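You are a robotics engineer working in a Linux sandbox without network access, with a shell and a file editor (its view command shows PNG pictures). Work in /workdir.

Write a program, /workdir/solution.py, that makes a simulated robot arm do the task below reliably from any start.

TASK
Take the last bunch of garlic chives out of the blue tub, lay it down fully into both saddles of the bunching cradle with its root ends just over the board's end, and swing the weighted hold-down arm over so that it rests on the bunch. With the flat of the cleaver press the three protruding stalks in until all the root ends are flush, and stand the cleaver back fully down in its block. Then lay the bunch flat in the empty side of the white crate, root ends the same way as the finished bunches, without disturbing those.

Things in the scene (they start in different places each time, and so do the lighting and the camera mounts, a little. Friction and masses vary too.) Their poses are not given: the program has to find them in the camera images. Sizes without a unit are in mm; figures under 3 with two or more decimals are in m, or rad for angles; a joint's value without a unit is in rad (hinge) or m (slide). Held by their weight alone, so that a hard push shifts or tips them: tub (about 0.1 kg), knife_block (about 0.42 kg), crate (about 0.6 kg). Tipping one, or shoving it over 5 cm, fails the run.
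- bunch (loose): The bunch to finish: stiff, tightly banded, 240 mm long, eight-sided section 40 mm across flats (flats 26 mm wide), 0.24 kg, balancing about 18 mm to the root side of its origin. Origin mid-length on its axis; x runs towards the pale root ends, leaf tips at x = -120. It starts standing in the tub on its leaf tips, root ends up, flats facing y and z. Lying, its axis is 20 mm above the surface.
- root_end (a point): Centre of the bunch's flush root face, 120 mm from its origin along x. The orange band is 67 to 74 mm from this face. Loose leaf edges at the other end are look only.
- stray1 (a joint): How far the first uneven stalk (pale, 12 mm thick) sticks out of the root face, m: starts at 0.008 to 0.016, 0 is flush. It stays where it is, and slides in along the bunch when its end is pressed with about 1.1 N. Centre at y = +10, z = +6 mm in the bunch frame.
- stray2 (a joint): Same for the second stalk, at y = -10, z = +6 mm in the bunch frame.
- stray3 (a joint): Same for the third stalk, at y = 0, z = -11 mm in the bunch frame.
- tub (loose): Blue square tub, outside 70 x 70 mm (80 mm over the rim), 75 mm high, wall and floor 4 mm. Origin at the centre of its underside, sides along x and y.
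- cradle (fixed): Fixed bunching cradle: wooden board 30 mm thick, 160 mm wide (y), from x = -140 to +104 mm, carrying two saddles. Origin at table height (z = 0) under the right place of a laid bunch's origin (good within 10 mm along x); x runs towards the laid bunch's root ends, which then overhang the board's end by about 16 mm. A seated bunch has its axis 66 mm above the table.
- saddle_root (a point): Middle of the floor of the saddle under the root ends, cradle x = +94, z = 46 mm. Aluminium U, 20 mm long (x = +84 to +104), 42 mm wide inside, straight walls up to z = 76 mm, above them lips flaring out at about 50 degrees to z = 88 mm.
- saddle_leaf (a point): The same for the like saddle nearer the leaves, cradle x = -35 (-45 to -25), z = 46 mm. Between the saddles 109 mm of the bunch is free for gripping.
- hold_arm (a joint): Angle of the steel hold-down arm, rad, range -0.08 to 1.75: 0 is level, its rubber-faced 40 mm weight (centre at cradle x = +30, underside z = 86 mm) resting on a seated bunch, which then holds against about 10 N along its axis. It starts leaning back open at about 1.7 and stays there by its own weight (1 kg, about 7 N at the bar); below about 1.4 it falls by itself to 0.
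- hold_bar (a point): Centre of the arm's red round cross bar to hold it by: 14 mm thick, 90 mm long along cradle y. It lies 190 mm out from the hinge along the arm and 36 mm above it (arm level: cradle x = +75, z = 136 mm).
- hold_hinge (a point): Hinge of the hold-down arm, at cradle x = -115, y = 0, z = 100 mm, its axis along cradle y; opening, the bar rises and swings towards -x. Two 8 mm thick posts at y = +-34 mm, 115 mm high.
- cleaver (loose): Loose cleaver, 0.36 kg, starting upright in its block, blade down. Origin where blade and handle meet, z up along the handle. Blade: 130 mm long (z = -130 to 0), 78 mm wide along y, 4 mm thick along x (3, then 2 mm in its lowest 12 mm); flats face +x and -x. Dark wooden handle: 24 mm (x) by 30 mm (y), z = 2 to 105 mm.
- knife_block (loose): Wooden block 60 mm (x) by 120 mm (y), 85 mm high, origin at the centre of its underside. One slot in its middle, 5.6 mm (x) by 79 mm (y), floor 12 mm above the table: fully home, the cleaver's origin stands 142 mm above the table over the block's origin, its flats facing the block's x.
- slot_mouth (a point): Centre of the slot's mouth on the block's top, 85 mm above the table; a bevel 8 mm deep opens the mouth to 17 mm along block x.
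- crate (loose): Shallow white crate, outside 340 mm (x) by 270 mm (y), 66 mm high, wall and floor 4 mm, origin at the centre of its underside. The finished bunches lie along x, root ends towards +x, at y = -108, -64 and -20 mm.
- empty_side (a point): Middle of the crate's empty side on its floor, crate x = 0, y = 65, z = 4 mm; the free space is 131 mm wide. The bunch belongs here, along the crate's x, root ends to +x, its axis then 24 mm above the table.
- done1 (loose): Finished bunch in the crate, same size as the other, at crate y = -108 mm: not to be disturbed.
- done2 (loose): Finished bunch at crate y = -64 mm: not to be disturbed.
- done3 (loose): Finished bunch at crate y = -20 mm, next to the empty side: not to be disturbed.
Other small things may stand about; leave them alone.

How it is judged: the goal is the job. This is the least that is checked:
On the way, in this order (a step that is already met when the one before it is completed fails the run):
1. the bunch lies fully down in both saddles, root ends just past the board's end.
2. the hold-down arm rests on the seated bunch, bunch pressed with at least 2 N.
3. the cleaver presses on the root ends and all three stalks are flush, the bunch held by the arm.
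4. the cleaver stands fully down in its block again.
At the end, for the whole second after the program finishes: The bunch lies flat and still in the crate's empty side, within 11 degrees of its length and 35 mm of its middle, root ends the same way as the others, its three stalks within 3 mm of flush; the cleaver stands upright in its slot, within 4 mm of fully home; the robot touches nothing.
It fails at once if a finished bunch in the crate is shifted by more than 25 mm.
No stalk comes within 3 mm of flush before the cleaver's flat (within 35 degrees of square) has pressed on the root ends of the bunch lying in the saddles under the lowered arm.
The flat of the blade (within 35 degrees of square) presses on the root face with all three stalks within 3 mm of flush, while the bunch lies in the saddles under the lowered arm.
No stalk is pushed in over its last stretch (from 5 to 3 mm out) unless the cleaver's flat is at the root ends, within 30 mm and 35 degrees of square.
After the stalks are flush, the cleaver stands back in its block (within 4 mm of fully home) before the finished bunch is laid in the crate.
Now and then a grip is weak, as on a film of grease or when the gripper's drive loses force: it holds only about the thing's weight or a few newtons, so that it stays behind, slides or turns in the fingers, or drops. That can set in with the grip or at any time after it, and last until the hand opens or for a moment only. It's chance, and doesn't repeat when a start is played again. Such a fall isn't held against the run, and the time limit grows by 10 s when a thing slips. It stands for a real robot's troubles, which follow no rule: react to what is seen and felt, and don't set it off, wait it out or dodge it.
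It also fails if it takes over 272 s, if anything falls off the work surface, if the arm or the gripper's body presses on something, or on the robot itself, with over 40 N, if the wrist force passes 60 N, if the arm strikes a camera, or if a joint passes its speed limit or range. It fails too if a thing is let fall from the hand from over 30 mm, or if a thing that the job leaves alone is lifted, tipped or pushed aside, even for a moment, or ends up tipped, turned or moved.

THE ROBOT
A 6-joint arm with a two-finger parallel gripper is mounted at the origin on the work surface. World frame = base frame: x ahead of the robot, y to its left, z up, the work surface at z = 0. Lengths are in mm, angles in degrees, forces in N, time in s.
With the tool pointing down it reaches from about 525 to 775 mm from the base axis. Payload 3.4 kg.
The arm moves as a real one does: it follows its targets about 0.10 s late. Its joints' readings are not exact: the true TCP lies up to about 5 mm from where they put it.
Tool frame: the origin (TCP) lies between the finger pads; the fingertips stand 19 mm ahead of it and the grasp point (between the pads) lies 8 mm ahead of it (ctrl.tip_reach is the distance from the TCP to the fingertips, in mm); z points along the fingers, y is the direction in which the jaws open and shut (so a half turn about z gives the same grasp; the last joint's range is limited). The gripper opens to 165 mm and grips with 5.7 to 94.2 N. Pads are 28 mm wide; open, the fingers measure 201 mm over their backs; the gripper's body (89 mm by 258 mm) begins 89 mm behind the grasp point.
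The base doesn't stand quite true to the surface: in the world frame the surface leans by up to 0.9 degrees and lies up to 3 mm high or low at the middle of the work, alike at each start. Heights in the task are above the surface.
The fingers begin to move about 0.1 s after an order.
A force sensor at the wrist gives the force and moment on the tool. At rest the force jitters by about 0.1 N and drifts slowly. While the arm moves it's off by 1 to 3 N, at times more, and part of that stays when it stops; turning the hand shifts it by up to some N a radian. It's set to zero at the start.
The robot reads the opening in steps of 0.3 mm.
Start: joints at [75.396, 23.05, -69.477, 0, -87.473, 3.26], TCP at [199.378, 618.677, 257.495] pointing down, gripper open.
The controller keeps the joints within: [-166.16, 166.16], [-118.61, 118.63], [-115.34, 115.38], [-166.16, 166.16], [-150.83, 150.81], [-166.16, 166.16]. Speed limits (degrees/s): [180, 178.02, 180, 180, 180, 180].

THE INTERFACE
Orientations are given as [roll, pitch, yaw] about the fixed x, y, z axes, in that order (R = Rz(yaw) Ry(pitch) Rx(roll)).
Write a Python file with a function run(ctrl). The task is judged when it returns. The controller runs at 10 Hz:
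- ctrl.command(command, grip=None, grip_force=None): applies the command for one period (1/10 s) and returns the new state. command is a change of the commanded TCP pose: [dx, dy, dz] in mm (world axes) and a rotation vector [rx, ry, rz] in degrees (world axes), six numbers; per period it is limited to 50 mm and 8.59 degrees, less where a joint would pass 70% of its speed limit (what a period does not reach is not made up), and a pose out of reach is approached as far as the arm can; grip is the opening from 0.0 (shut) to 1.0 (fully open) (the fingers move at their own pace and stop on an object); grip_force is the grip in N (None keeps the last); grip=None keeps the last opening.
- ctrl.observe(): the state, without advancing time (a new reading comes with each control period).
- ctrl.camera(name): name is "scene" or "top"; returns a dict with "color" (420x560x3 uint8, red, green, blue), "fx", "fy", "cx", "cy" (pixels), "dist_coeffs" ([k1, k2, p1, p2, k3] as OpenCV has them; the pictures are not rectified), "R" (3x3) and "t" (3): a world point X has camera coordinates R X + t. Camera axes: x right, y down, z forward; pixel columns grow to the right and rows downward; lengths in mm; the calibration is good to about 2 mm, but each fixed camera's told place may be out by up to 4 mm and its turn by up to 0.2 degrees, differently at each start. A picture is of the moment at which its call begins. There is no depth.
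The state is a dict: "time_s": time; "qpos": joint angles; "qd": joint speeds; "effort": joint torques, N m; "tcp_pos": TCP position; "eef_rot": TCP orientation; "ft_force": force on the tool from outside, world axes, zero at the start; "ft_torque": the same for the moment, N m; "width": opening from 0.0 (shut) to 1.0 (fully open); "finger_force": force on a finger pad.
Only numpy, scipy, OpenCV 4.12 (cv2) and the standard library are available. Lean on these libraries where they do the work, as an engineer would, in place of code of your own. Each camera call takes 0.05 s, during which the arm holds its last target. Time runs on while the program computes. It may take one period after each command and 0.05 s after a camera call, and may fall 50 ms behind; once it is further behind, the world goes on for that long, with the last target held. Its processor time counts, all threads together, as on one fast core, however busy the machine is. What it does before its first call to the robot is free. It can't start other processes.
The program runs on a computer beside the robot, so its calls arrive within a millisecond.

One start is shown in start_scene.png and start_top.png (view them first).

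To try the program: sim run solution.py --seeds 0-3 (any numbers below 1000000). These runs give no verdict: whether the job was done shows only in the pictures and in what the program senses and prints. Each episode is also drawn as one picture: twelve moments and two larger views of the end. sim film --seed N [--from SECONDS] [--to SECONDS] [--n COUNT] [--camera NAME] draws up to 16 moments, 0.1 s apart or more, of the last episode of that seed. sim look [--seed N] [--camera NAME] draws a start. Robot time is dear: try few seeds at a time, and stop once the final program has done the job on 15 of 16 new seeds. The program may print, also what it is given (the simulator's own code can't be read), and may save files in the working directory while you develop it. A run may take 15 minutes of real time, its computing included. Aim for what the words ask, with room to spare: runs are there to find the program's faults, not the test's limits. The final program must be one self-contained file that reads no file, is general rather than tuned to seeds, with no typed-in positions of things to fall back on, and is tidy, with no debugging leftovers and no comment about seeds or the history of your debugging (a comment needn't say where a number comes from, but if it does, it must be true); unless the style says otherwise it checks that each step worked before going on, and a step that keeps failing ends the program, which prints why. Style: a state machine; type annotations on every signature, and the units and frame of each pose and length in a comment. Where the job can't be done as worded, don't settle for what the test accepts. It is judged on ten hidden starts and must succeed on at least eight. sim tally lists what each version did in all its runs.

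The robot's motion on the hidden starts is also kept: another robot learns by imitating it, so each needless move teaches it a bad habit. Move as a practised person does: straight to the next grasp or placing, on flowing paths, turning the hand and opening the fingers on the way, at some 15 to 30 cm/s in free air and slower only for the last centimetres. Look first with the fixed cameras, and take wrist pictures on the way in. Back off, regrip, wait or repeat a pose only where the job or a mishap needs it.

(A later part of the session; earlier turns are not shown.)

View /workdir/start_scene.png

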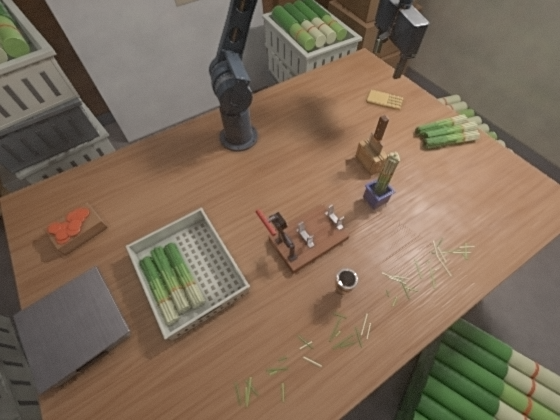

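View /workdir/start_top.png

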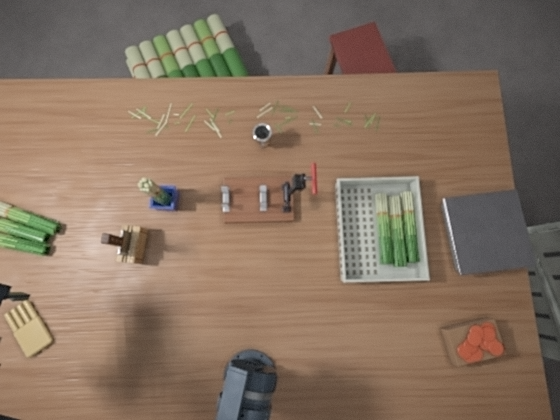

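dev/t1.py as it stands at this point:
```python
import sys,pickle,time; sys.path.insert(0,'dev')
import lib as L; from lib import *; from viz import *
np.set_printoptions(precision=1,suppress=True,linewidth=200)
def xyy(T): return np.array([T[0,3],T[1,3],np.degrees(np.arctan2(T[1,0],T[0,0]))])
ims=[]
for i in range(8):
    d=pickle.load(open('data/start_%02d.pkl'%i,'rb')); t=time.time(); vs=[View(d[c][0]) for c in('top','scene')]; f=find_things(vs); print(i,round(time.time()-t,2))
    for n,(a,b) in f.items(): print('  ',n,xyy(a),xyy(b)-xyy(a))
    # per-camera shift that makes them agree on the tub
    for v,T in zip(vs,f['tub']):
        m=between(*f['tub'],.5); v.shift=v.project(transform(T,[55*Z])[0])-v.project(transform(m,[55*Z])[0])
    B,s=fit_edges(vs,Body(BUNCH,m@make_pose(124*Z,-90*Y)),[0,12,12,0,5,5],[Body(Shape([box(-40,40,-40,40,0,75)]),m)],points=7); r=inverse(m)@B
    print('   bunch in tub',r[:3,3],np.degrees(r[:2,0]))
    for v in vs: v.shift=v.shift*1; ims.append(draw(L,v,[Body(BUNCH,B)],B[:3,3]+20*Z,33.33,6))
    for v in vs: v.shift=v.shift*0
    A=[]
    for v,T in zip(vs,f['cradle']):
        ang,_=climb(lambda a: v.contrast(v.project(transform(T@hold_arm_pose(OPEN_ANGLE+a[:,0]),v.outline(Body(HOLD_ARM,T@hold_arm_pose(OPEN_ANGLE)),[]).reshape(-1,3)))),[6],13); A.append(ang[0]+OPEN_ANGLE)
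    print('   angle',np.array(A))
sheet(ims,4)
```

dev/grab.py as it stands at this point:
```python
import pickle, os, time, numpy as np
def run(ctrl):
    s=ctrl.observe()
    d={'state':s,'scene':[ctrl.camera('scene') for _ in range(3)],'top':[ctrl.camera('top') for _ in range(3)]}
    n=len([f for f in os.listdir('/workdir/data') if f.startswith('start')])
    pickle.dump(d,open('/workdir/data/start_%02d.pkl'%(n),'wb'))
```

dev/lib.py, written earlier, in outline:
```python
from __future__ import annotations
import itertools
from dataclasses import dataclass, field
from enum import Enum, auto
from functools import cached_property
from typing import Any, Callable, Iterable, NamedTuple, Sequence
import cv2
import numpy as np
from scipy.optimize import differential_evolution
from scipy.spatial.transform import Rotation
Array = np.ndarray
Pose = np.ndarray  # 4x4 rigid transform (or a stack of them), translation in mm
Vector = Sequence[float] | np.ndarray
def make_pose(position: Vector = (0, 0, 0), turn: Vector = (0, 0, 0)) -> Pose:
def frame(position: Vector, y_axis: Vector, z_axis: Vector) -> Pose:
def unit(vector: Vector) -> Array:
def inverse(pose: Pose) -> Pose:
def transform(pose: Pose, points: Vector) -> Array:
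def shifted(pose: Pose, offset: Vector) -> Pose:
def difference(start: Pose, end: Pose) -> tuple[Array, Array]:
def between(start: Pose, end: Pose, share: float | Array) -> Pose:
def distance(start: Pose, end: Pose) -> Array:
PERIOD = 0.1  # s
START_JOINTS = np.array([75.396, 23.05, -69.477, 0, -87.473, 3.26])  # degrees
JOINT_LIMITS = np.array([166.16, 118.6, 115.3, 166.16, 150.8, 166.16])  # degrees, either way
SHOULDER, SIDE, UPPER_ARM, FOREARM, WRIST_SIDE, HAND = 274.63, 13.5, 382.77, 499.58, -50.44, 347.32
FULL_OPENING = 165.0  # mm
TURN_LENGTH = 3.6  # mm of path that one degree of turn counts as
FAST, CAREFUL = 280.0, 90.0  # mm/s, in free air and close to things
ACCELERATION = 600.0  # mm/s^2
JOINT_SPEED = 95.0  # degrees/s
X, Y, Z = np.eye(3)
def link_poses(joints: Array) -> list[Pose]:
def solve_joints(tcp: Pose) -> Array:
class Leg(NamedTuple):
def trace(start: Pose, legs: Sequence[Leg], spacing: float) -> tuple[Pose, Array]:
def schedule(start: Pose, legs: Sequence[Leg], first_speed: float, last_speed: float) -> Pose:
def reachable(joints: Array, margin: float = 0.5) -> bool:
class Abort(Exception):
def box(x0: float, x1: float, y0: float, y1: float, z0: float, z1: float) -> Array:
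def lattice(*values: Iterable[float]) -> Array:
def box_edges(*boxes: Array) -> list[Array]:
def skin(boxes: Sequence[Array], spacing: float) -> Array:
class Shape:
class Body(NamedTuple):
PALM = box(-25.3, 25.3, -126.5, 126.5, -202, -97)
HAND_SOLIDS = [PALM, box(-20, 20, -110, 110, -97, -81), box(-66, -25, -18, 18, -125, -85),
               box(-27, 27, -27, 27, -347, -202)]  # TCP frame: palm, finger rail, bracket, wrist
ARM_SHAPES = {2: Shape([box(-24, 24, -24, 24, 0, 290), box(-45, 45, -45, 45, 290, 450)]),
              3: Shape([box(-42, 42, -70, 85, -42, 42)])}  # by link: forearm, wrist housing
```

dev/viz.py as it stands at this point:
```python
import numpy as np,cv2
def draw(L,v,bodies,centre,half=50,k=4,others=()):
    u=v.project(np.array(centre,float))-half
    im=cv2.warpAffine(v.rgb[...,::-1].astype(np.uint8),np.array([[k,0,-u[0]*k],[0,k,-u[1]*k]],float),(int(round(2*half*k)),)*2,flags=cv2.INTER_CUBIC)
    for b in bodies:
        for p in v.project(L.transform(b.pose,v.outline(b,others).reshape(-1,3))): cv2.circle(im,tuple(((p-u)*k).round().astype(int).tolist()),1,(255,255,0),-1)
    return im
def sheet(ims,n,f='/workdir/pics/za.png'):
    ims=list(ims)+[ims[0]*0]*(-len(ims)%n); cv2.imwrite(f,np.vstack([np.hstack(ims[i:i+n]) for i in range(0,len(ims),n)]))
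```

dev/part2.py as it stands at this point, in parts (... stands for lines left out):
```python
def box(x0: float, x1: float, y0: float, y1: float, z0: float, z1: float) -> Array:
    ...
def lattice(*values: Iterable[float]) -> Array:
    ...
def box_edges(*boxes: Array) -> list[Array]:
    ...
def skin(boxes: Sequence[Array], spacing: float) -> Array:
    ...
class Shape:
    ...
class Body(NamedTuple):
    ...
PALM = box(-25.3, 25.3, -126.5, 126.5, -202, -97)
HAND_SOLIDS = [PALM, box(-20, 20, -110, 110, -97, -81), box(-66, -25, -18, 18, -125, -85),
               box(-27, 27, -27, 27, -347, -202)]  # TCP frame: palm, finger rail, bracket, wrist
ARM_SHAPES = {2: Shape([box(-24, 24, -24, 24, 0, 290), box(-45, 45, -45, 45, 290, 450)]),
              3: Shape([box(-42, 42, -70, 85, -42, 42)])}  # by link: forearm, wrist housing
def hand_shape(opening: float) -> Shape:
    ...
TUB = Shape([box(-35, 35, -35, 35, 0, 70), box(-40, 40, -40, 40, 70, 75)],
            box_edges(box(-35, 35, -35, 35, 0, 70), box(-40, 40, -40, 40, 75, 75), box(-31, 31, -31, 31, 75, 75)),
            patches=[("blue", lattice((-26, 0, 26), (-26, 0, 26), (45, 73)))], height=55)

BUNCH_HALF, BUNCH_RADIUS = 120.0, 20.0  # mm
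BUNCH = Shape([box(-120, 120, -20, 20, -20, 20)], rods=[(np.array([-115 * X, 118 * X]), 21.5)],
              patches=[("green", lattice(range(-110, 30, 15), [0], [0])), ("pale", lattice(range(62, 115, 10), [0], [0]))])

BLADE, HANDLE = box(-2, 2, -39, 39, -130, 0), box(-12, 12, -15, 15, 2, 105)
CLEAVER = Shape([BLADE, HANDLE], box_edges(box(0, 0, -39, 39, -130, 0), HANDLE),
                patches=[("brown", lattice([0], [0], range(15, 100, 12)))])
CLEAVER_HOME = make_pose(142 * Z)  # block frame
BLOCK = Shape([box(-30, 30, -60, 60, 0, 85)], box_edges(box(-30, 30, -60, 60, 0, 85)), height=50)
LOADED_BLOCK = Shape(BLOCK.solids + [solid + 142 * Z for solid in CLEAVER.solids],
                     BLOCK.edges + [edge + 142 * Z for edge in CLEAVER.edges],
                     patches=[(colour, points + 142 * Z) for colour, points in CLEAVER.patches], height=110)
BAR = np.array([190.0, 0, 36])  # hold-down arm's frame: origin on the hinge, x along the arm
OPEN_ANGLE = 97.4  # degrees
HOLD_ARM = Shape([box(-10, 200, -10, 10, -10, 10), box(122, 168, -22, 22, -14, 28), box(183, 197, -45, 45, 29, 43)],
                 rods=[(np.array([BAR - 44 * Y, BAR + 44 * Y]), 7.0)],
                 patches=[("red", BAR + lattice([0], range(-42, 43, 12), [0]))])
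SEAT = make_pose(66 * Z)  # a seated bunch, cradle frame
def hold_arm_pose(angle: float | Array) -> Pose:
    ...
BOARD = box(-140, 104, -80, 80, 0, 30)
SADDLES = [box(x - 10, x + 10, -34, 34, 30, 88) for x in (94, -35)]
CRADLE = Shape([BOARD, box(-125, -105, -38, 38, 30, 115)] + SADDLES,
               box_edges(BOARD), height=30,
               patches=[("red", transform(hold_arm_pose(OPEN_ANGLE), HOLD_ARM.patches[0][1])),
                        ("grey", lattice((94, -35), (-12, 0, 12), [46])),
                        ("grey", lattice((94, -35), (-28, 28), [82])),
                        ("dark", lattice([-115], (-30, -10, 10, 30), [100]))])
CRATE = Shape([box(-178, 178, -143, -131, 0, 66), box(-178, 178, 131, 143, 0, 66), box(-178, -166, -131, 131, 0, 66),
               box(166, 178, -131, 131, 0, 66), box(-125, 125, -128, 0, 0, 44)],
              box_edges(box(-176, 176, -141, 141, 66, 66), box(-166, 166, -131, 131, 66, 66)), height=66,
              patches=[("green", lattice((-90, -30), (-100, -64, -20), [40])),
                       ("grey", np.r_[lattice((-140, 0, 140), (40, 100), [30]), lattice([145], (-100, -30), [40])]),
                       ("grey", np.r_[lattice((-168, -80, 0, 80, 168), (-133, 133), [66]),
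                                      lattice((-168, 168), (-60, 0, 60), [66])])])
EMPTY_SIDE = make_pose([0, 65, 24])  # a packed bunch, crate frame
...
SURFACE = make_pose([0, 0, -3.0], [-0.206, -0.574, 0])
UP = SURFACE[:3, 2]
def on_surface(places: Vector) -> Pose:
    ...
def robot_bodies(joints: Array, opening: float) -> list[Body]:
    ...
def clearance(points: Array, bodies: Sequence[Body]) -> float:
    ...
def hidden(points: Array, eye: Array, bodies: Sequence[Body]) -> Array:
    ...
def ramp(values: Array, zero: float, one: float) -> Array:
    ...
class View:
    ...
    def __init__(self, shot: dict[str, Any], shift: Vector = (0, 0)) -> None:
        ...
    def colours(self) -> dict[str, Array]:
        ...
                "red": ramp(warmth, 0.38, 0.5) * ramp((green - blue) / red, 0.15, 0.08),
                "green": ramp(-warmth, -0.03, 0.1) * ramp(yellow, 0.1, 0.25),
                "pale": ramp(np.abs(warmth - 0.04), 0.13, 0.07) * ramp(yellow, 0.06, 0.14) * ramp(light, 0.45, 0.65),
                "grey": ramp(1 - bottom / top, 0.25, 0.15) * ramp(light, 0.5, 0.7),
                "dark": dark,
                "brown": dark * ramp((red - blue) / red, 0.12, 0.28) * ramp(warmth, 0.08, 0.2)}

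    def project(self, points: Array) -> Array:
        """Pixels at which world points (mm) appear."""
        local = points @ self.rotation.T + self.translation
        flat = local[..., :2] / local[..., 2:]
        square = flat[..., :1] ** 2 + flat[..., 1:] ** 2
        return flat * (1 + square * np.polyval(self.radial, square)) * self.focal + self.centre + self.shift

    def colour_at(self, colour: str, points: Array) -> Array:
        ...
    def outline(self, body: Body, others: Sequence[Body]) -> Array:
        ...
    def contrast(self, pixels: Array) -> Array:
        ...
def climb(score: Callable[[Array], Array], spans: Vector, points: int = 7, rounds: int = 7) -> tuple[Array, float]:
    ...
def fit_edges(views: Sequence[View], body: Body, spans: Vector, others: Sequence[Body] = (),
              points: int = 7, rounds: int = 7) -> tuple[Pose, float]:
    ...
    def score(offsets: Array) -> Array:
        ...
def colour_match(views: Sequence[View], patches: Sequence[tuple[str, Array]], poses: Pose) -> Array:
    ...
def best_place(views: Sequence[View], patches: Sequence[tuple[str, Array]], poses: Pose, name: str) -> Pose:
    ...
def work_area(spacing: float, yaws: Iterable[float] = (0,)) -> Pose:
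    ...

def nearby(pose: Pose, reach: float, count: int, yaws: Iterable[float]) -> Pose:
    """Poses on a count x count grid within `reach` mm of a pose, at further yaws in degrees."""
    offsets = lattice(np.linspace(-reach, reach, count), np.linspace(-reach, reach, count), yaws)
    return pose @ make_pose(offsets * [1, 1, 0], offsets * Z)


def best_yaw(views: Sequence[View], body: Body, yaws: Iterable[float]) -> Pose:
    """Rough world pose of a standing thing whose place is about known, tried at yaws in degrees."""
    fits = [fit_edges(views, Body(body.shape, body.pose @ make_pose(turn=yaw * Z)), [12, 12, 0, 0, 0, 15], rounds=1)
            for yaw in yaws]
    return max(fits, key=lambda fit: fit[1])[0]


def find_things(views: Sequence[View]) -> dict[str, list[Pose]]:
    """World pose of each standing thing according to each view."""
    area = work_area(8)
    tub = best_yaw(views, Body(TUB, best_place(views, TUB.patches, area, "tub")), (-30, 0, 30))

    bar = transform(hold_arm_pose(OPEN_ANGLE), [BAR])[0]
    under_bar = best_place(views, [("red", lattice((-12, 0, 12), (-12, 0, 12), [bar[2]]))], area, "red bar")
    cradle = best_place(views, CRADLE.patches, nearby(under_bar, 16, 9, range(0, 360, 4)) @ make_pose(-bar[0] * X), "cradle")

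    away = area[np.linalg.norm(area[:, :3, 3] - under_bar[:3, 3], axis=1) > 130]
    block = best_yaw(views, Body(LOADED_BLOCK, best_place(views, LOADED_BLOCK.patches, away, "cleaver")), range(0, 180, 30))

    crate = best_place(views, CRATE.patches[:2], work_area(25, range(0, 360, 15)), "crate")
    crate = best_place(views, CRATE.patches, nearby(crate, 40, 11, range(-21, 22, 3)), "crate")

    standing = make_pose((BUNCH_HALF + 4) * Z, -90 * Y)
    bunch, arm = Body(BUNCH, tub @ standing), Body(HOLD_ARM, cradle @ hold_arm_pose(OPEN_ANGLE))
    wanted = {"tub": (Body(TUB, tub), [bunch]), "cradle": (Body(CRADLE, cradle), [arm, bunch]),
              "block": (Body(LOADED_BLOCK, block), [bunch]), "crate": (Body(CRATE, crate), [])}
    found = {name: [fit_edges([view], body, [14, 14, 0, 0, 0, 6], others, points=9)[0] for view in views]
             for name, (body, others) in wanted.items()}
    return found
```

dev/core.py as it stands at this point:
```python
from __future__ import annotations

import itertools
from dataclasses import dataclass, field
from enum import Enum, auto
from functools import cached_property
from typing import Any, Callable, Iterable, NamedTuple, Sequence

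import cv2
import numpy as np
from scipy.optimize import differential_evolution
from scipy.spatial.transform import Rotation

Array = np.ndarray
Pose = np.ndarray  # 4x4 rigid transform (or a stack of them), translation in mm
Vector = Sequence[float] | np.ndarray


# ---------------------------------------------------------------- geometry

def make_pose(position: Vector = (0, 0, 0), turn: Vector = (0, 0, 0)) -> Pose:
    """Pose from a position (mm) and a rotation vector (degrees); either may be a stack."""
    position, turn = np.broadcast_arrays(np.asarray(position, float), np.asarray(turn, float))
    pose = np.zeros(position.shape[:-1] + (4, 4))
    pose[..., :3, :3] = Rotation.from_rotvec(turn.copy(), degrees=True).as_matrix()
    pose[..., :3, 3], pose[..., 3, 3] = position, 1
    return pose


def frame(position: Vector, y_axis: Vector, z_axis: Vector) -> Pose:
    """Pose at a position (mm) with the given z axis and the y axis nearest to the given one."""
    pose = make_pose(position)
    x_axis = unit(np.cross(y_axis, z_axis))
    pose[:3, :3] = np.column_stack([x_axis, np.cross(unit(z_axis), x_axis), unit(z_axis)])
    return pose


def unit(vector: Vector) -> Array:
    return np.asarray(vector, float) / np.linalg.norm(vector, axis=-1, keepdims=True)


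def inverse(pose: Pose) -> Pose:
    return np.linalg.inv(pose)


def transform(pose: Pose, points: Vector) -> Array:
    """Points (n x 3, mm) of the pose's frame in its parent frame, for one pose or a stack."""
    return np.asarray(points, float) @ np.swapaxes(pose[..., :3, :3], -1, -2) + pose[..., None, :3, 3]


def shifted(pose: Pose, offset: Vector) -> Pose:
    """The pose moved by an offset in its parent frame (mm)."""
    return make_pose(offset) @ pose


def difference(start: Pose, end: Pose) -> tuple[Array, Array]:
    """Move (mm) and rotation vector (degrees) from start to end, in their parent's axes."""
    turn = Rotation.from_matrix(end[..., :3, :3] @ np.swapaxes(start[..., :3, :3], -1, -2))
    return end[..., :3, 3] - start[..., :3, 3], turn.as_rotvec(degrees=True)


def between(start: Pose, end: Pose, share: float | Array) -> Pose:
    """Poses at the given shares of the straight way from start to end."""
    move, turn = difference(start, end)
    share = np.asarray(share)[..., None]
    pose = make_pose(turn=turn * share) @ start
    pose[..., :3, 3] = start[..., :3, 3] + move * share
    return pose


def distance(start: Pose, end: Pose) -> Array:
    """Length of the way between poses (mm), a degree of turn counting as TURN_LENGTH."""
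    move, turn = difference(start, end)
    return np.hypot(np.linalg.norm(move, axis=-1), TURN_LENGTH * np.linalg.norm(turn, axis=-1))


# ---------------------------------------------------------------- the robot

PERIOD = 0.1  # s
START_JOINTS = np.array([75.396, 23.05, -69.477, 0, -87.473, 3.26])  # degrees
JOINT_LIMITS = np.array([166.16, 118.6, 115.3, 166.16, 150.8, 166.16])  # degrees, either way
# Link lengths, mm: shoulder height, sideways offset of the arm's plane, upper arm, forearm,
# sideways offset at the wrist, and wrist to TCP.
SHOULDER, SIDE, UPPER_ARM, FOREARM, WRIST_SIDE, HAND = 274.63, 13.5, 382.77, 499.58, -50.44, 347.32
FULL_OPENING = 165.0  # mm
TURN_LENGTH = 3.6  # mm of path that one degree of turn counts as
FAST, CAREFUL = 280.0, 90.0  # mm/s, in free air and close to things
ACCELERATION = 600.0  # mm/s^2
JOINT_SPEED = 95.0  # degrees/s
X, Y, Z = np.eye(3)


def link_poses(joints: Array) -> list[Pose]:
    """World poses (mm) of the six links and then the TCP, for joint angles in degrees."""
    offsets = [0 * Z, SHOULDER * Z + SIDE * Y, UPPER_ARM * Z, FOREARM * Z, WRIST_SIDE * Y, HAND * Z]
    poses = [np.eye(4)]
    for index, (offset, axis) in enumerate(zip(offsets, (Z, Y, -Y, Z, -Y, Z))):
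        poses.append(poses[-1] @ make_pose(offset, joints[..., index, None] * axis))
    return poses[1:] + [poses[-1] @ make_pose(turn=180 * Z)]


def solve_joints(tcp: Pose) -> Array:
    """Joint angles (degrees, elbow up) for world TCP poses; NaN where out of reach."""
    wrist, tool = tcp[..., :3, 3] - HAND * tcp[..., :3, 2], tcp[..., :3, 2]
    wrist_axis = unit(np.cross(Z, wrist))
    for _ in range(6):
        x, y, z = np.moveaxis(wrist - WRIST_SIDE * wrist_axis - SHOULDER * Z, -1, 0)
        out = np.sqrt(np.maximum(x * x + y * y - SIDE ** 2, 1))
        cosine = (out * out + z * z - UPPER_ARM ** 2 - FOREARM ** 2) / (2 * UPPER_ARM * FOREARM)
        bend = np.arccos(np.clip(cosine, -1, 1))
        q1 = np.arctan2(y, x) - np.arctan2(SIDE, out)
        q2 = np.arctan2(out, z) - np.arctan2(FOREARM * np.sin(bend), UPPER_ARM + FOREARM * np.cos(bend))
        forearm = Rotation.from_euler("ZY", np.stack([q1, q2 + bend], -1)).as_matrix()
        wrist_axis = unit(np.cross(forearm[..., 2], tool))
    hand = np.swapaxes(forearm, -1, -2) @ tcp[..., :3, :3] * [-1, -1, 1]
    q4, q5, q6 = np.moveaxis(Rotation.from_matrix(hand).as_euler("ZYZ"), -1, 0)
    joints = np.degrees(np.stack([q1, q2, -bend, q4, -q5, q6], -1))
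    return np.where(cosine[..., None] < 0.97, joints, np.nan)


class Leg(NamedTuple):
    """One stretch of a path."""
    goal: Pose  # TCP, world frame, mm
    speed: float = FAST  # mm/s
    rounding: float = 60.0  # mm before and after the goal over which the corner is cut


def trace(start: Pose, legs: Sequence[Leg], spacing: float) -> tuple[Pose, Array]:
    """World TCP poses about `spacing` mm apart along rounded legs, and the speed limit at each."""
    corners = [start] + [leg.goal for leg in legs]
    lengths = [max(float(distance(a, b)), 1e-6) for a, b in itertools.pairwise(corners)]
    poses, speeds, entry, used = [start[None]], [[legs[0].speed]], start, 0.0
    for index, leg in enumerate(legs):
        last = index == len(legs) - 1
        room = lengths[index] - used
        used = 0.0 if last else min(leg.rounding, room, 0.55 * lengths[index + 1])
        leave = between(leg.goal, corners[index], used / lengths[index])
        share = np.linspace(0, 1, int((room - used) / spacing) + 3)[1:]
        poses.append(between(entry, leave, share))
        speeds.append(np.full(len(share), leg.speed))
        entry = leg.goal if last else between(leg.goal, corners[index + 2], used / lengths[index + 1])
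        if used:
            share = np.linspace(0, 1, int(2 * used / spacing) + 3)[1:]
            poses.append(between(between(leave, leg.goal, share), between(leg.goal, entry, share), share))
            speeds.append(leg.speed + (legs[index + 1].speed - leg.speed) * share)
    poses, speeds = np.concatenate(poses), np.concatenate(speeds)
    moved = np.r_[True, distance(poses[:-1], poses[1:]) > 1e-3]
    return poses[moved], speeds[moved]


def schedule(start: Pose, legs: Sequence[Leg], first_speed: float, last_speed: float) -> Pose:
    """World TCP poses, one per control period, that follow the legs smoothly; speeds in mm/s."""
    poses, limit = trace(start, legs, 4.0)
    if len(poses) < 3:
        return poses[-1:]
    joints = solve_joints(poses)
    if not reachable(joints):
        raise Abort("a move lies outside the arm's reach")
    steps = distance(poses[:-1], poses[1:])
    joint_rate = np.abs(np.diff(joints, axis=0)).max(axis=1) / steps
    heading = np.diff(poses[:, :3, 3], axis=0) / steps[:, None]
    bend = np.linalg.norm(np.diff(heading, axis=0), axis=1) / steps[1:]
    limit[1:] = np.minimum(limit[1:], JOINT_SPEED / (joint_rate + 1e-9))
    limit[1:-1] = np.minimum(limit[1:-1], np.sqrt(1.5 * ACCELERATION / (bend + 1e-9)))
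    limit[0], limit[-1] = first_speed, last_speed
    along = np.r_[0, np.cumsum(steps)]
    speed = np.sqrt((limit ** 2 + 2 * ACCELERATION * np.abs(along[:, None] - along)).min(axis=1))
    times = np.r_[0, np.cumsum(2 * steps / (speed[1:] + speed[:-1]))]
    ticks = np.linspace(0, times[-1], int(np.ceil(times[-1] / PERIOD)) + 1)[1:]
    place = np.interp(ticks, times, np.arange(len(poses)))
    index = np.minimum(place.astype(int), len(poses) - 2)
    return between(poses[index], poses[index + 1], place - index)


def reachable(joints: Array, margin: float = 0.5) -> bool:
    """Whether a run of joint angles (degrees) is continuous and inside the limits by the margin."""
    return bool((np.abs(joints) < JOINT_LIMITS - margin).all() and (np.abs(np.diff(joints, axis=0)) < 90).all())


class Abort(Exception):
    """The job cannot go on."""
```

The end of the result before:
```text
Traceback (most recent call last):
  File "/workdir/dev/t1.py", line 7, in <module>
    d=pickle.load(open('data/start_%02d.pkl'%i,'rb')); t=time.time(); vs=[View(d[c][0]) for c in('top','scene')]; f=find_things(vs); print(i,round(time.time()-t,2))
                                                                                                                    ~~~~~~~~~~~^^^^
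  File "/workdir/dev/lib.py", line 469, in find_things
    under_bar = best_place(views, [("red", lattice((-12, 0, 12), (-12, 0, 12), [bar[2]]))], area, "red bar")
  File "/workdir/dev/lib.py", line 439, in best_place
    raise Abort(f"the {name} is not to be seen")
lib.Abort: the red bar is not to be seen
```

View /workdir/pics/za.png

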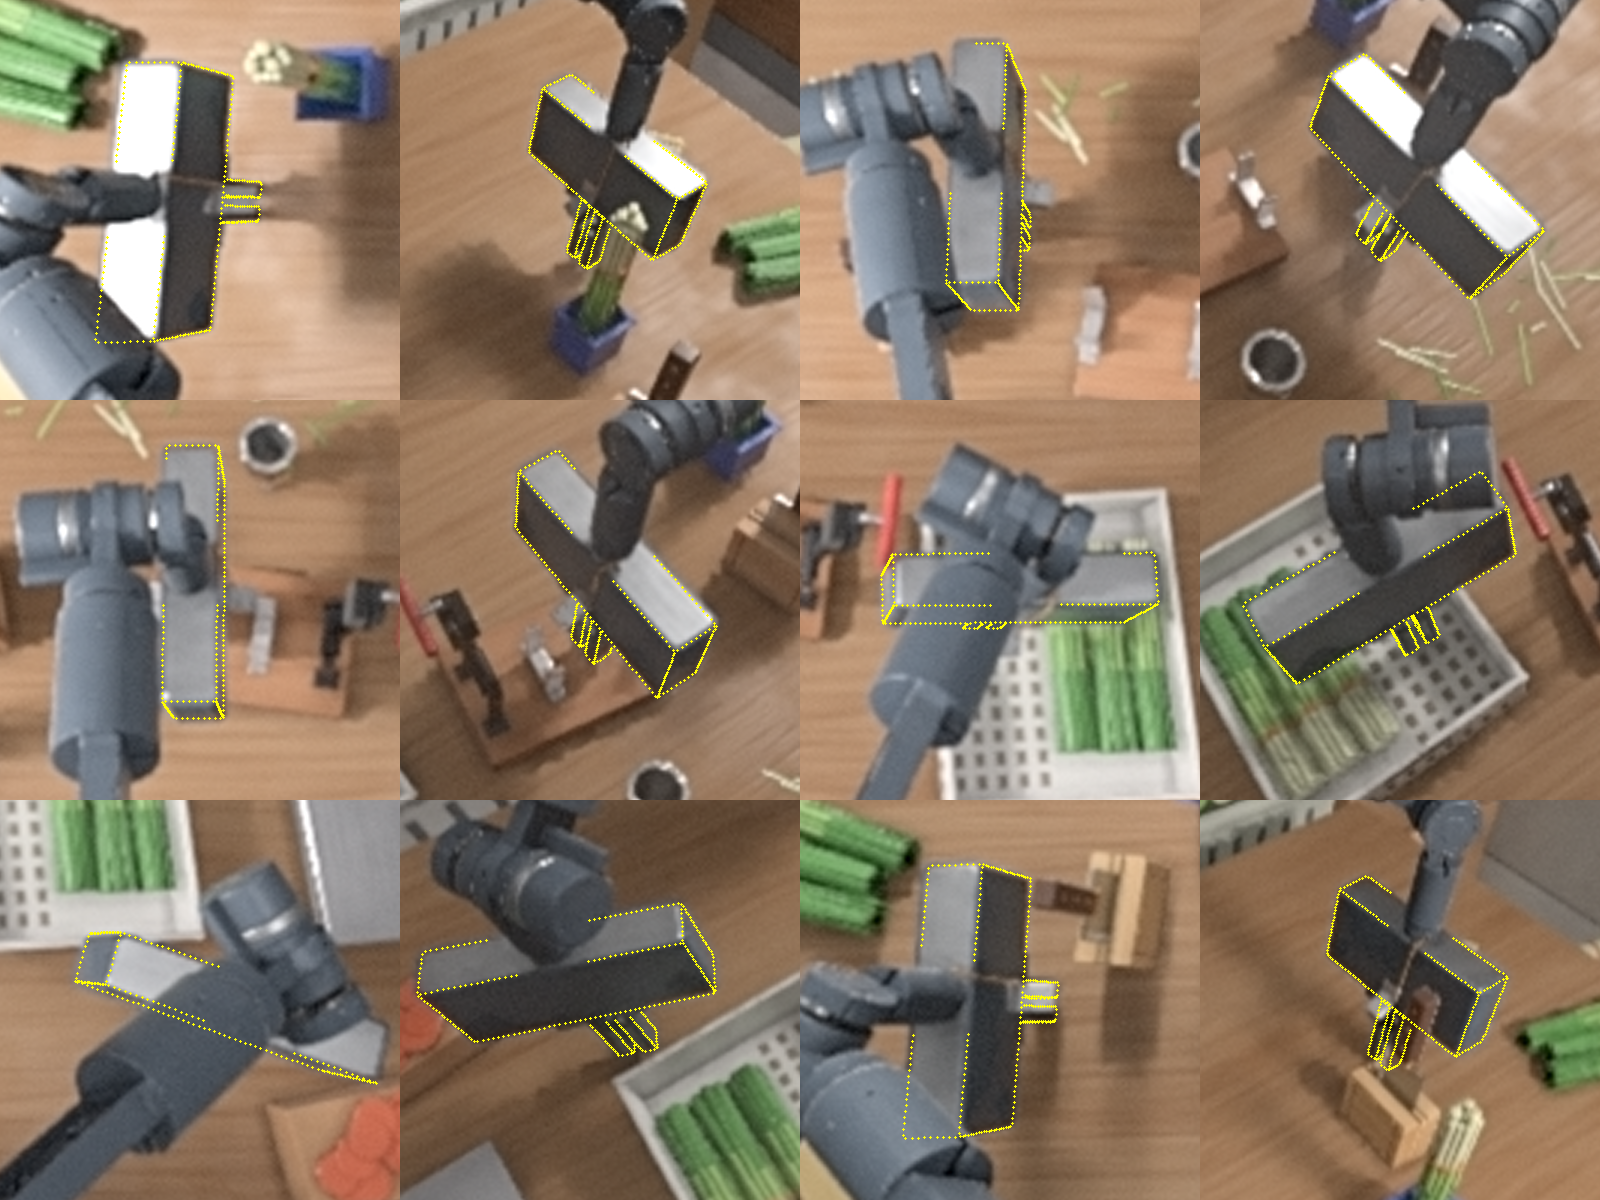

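```bash
cd /workdir; python3 - <<'E'
s=open('dev/part2.py').read()
s=s.replace('''    def project(self, points''','''    def loosened(self) -> View:
        """This view with its colours spread by two pixels, so that ill-aligned views still agree."""
        loose = copy.copy(self)
        loose.colours = {name: cv2.blur(cv2.dilate(amount, np.ones((3, 3))), (3, 3)) for name, amount in self.colours.items()}
        return loose

    def project(self, points''')
a=s.index('    area = work_area(8)')
s=s[:a]+'''    area, loose = work_area(8), [view.loosened() for view in views]
    tub = best_place(loose, TUB.patches, area, "tub")

    bar = transform(hold_arm_pose(OPEN_ANGLE), [BAR])[0]
    under_bar = best_place(loose, [("red", lattice((-10, 0, 10), (-10, 0, 10), [bar[2]]))], area, "red bar")
    cradle = best_place(loose, CRADLE.patches, nearby(under_bar, 32, 9, range(0, 360, 5)) @ make_pose(-bar[0] * X), "cradle")

    away = area[np.linalg.norm(area[:, :3, 3] - under_bar[:3, 3], axis=1) > 130]
    block = best_place(loose, LOADED_BLOCK.patches, away, "cleaver")

    crate = best_place(loose, CRATE.patches[:2], work_area(30, range(0, 360, 15)), "crate")
    crate = best_place(loose, CRATE.patches, nearby(crate, 48, 13, range(-21, 22, 3)), "crate")

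    bunch, arm = Body(BUNCH, tub @ STANDING), Body(HOLD_ARM, cradle @ hold_arm_pose(OPEN_ANGLE))
    wanted = {"tub": (Body(TUB, tub), [bunch], (-30, 0, 30)),
              "cradle": (Body(CRADLE, cradle), [arm, bunch], [0]),
              "block": (Body(LOADED_BLOCK, block), [bunch], range(0, 180, 30)),
              "crate": (Body(CRATE, crate), [], [0])}
    return {name: [fit_standing(view, *task) for view in views] for name, task in wanted.items()}
'''
a=s.index('def best_yaw'); b=s.index('def find_things')
s=s[:a]+'''def fit_standing(view: View, body: Body, others: Sequence[Body], yaws: Iterable[float]) -> Pose:
    """World pose of a thing standing near the body's pose, at about one of the further yaws (degrees)."""
    fits = [fit_edges([view], Body(body.shape, body.pose @ make_pose(turn=yaw * Z)), [18, 18, 0, 0, 0, 12], others, 11, 2)
            for yaw in yaws]
    rough = max(fits, key=lambda fit: fit[1])[0]
    return fit_edges([view], Body(body.shape, rough), [3, 3, 0, 0, 0, 3], others, 5, 5)[0]


'''+s[b:]
s=s.replace('''BLADE, HANDLE =''','''STANDING = make_pose(124 * Z, -90 * Y)  # the bunch on its leaf tips, tub frame

BLADE, HANDLE =''')
open('dev/part2.py','w').write(s)
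E
sed -i 's/^import itertools/import copy\nimport itertools/' dev/core.py
cat dev/core.py dev/part2.py > dev/lib.py; python3 dev/t1.py
```

View /workdir/pics/za.png

```text
0 0.88
   tub [466.5 370.5 -10.4] [-15.5   8.5  14.1]
   cradle [602.  -12.3  80.9] [-6.6  2.   0.7]
   block [640.9 292.2 103.1] [-7.6  1.9  2.4]
   crate [ 485.8 -401.9    3. ] [-7.5 -2.2  0. ]
   bunch in tub [ -1.1   0.  124. ] [-3.3  7. ]
   angle [103.1 101.3]
1 0.82
   tub [588.6 294.5   1.7] [ 3.2 -7.9 -0.7]
   cradle [589.8  32.1  97.5] [ 4.3 -5.5  0.3]
   block [422.5 395.6  82.5] [ 4.9 -7.8  0.6]
   crate [ 500.5 -418.6   -5.8] [ 4.4 -7.1 -0. ]
   bunch in tub [  3.8  -7.2 124. ] [-4.6  7.4]
   angle [ 99.6 100.1]
2 0.84
   tub [628.3 278.8  -9. ] [-4.9  1.9  1.2]
   cradle [584.2 -10.8  82.7] [-7.1  4.1  0.2]
   block [448.8 352.9  86. ] [-5.2  1.8  1.2]
   crate [ 520.8 -429.3   -6.8] [-4.1  2.6  0. ]
   bunch in tub [  2.8  -4.6 124. ] [-5.2  6.9]
   angle [100.6  98.4]
3 0.81
   tub [427.3 366.4   9.3] [-0.1 -0.6  1.5]
   cradle [560.6 -16.7  91.8] [ 5.6  0.  -0.4]
   block [596.3 267.9  88.2] [ 0.6 -0.7 -0. ]
   crate [ 495.9 -432.5   -8. ] [1.  2.  0.1]
   bunch in tub [  4.   -2.7 124. ] [-1.1  6. ]
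   angle [100.6  98. ]
4 0.81
   tub [421.9 386.3  14. ] [-3.9  5.7 -0.3]
   cradle [608.4   1.3  82.6] [6.2 3.1 0.5]
   block [614.7 292.8  88.5] [0.3 1.9 2. ]
   crate [ 485.1 -427.9   -2.8] [ 2.2 -0.3  0.3]
   bunch in tub [  4.9  -7.3 124. ] [-0.7  5.5]
   angle [100.4  98.5]
5 0.8
   tub [423.9 364.1 -19.7] [-0.7 -3.3  3.1]
   cradle [609.8  19.   86. ] [ 0.4 -2.9  0.3]
   block [639.5 282.2  87. ] [ 0.5 -2.2 -0.4]
   crate [ 510.2 -441.4    6.2] [ 3.  -2.5  0.2]
   bunch in tub [  6.1  -0.5 124. ] [-7.4  7.3]
   angle [100.6  98.1]
6 0.8
   tub [592.3 250.7   7.4] [ 4.7  2.4 -0.3]
   cradle [588.8 -10.2  87.6] [5.9 0.9 0.5]
   block [435.6 378.   73.7] [ 4.2  0.7 55. ]
   crate [ 491.7 -450.3   -6.1] [3.2 2.1 0. ]
   bunch in tub [ -1.5  -1.  124. ] [2.4 3.4]
   angle [99.  97.9]
7 0.83
   tub [611.2 262.4  11.3] [2.1 3.  0.1]
   cradle [595.8  24.1  85.3] [ 0.9  0.2 -0.1]
   block [450.1 338.4  81.9] [ 16.6 -18.7  41.3]
   crate [ 490.  -431.     2.2] [-0.7  1.3 -0.1]
   bunch in tub [ -1.7   0.9 124. ] [1.1 1.5]
   angle [100.6  98.3]
```

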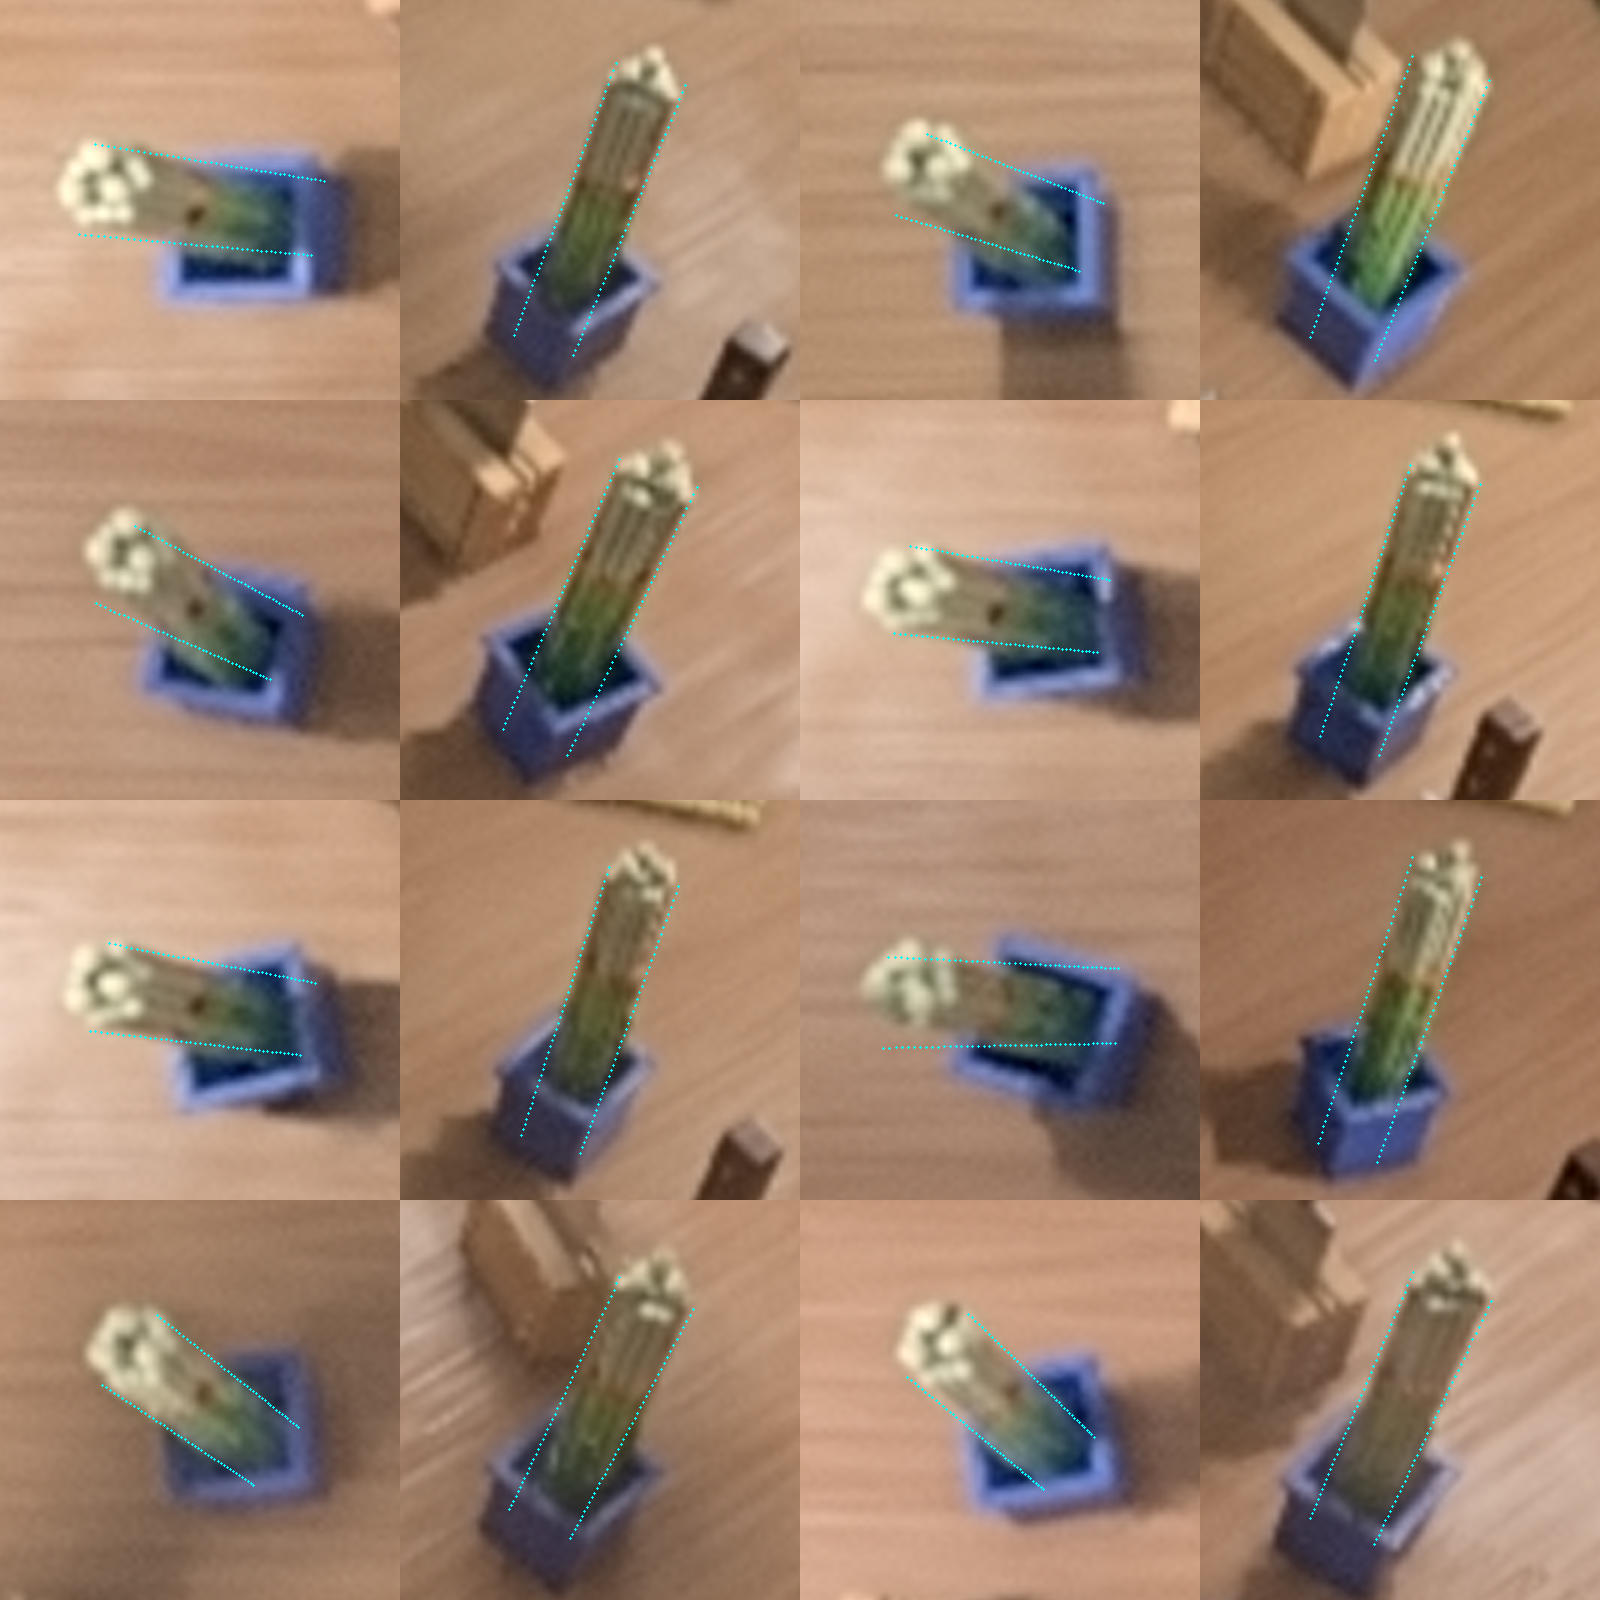

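```bash
cd /workdir; for s in 8 9 10 11 12 13 14 15 16 17 18 19; do sim run dev/grab.py --seeds $s >/dev/null; done
cat > dev/t2.py <<'E'
import sys,pickle,time; sys.path.insert(0,'dev')
import lib as L; from lib import *; from viz import *
sad=[]
for x in (94,-35):
    sad+=[box(x-10,x+10,-42,42,30,34),box(x-10,x+10,-24,24,34,46),box(x-10,x+10,21,24,46,76),box(x-10,x+10,-24,-21,46,76)]
lips=[np.array([[x+d,s*23,76],[x+d,s*35,88]]) for x in (94,-35) for d in(-10,10) for s in (1,-1)]+[np.array([[x-10,s*35,88],[x+10,s*35,88]]) for x in (94,-35) for s in (1,-1)]
S=Shape([BOARD]+sad,box_edges(BOARD,*sad)+lips)
ims=[]
for i in (1,3,7):
    d=pickle.load(open('data/start_%02d.pkl'%i,'rb')); vs=[View(dict(d[c][0],color=np.mean([s['color'] for s in d[c]],0))) for c in('top','scene')]; f=find_things(vs)
    for v,T in zip(vs,f['cradle']):
        ims.append(draw(L,v,[Body(S,T),Body(HOLD_ARM,T@hold_arm_pose(100.27))],transform(T,[[-30,0,100]])[0],58,7)[130:680])
sheet(ims,2)
ims=[pickle.load(open('/workdir/data/start_%02d.pkl'%i,'rb'))['top'][0]['color'][70:330,60:480,::-1] for i in range(8,20)]
sheet(ims,4,'pics/zb.png')
E
python3 dev/t2.py
```

View /workdir/pics/za.png

View /workdir/pics/zb.png

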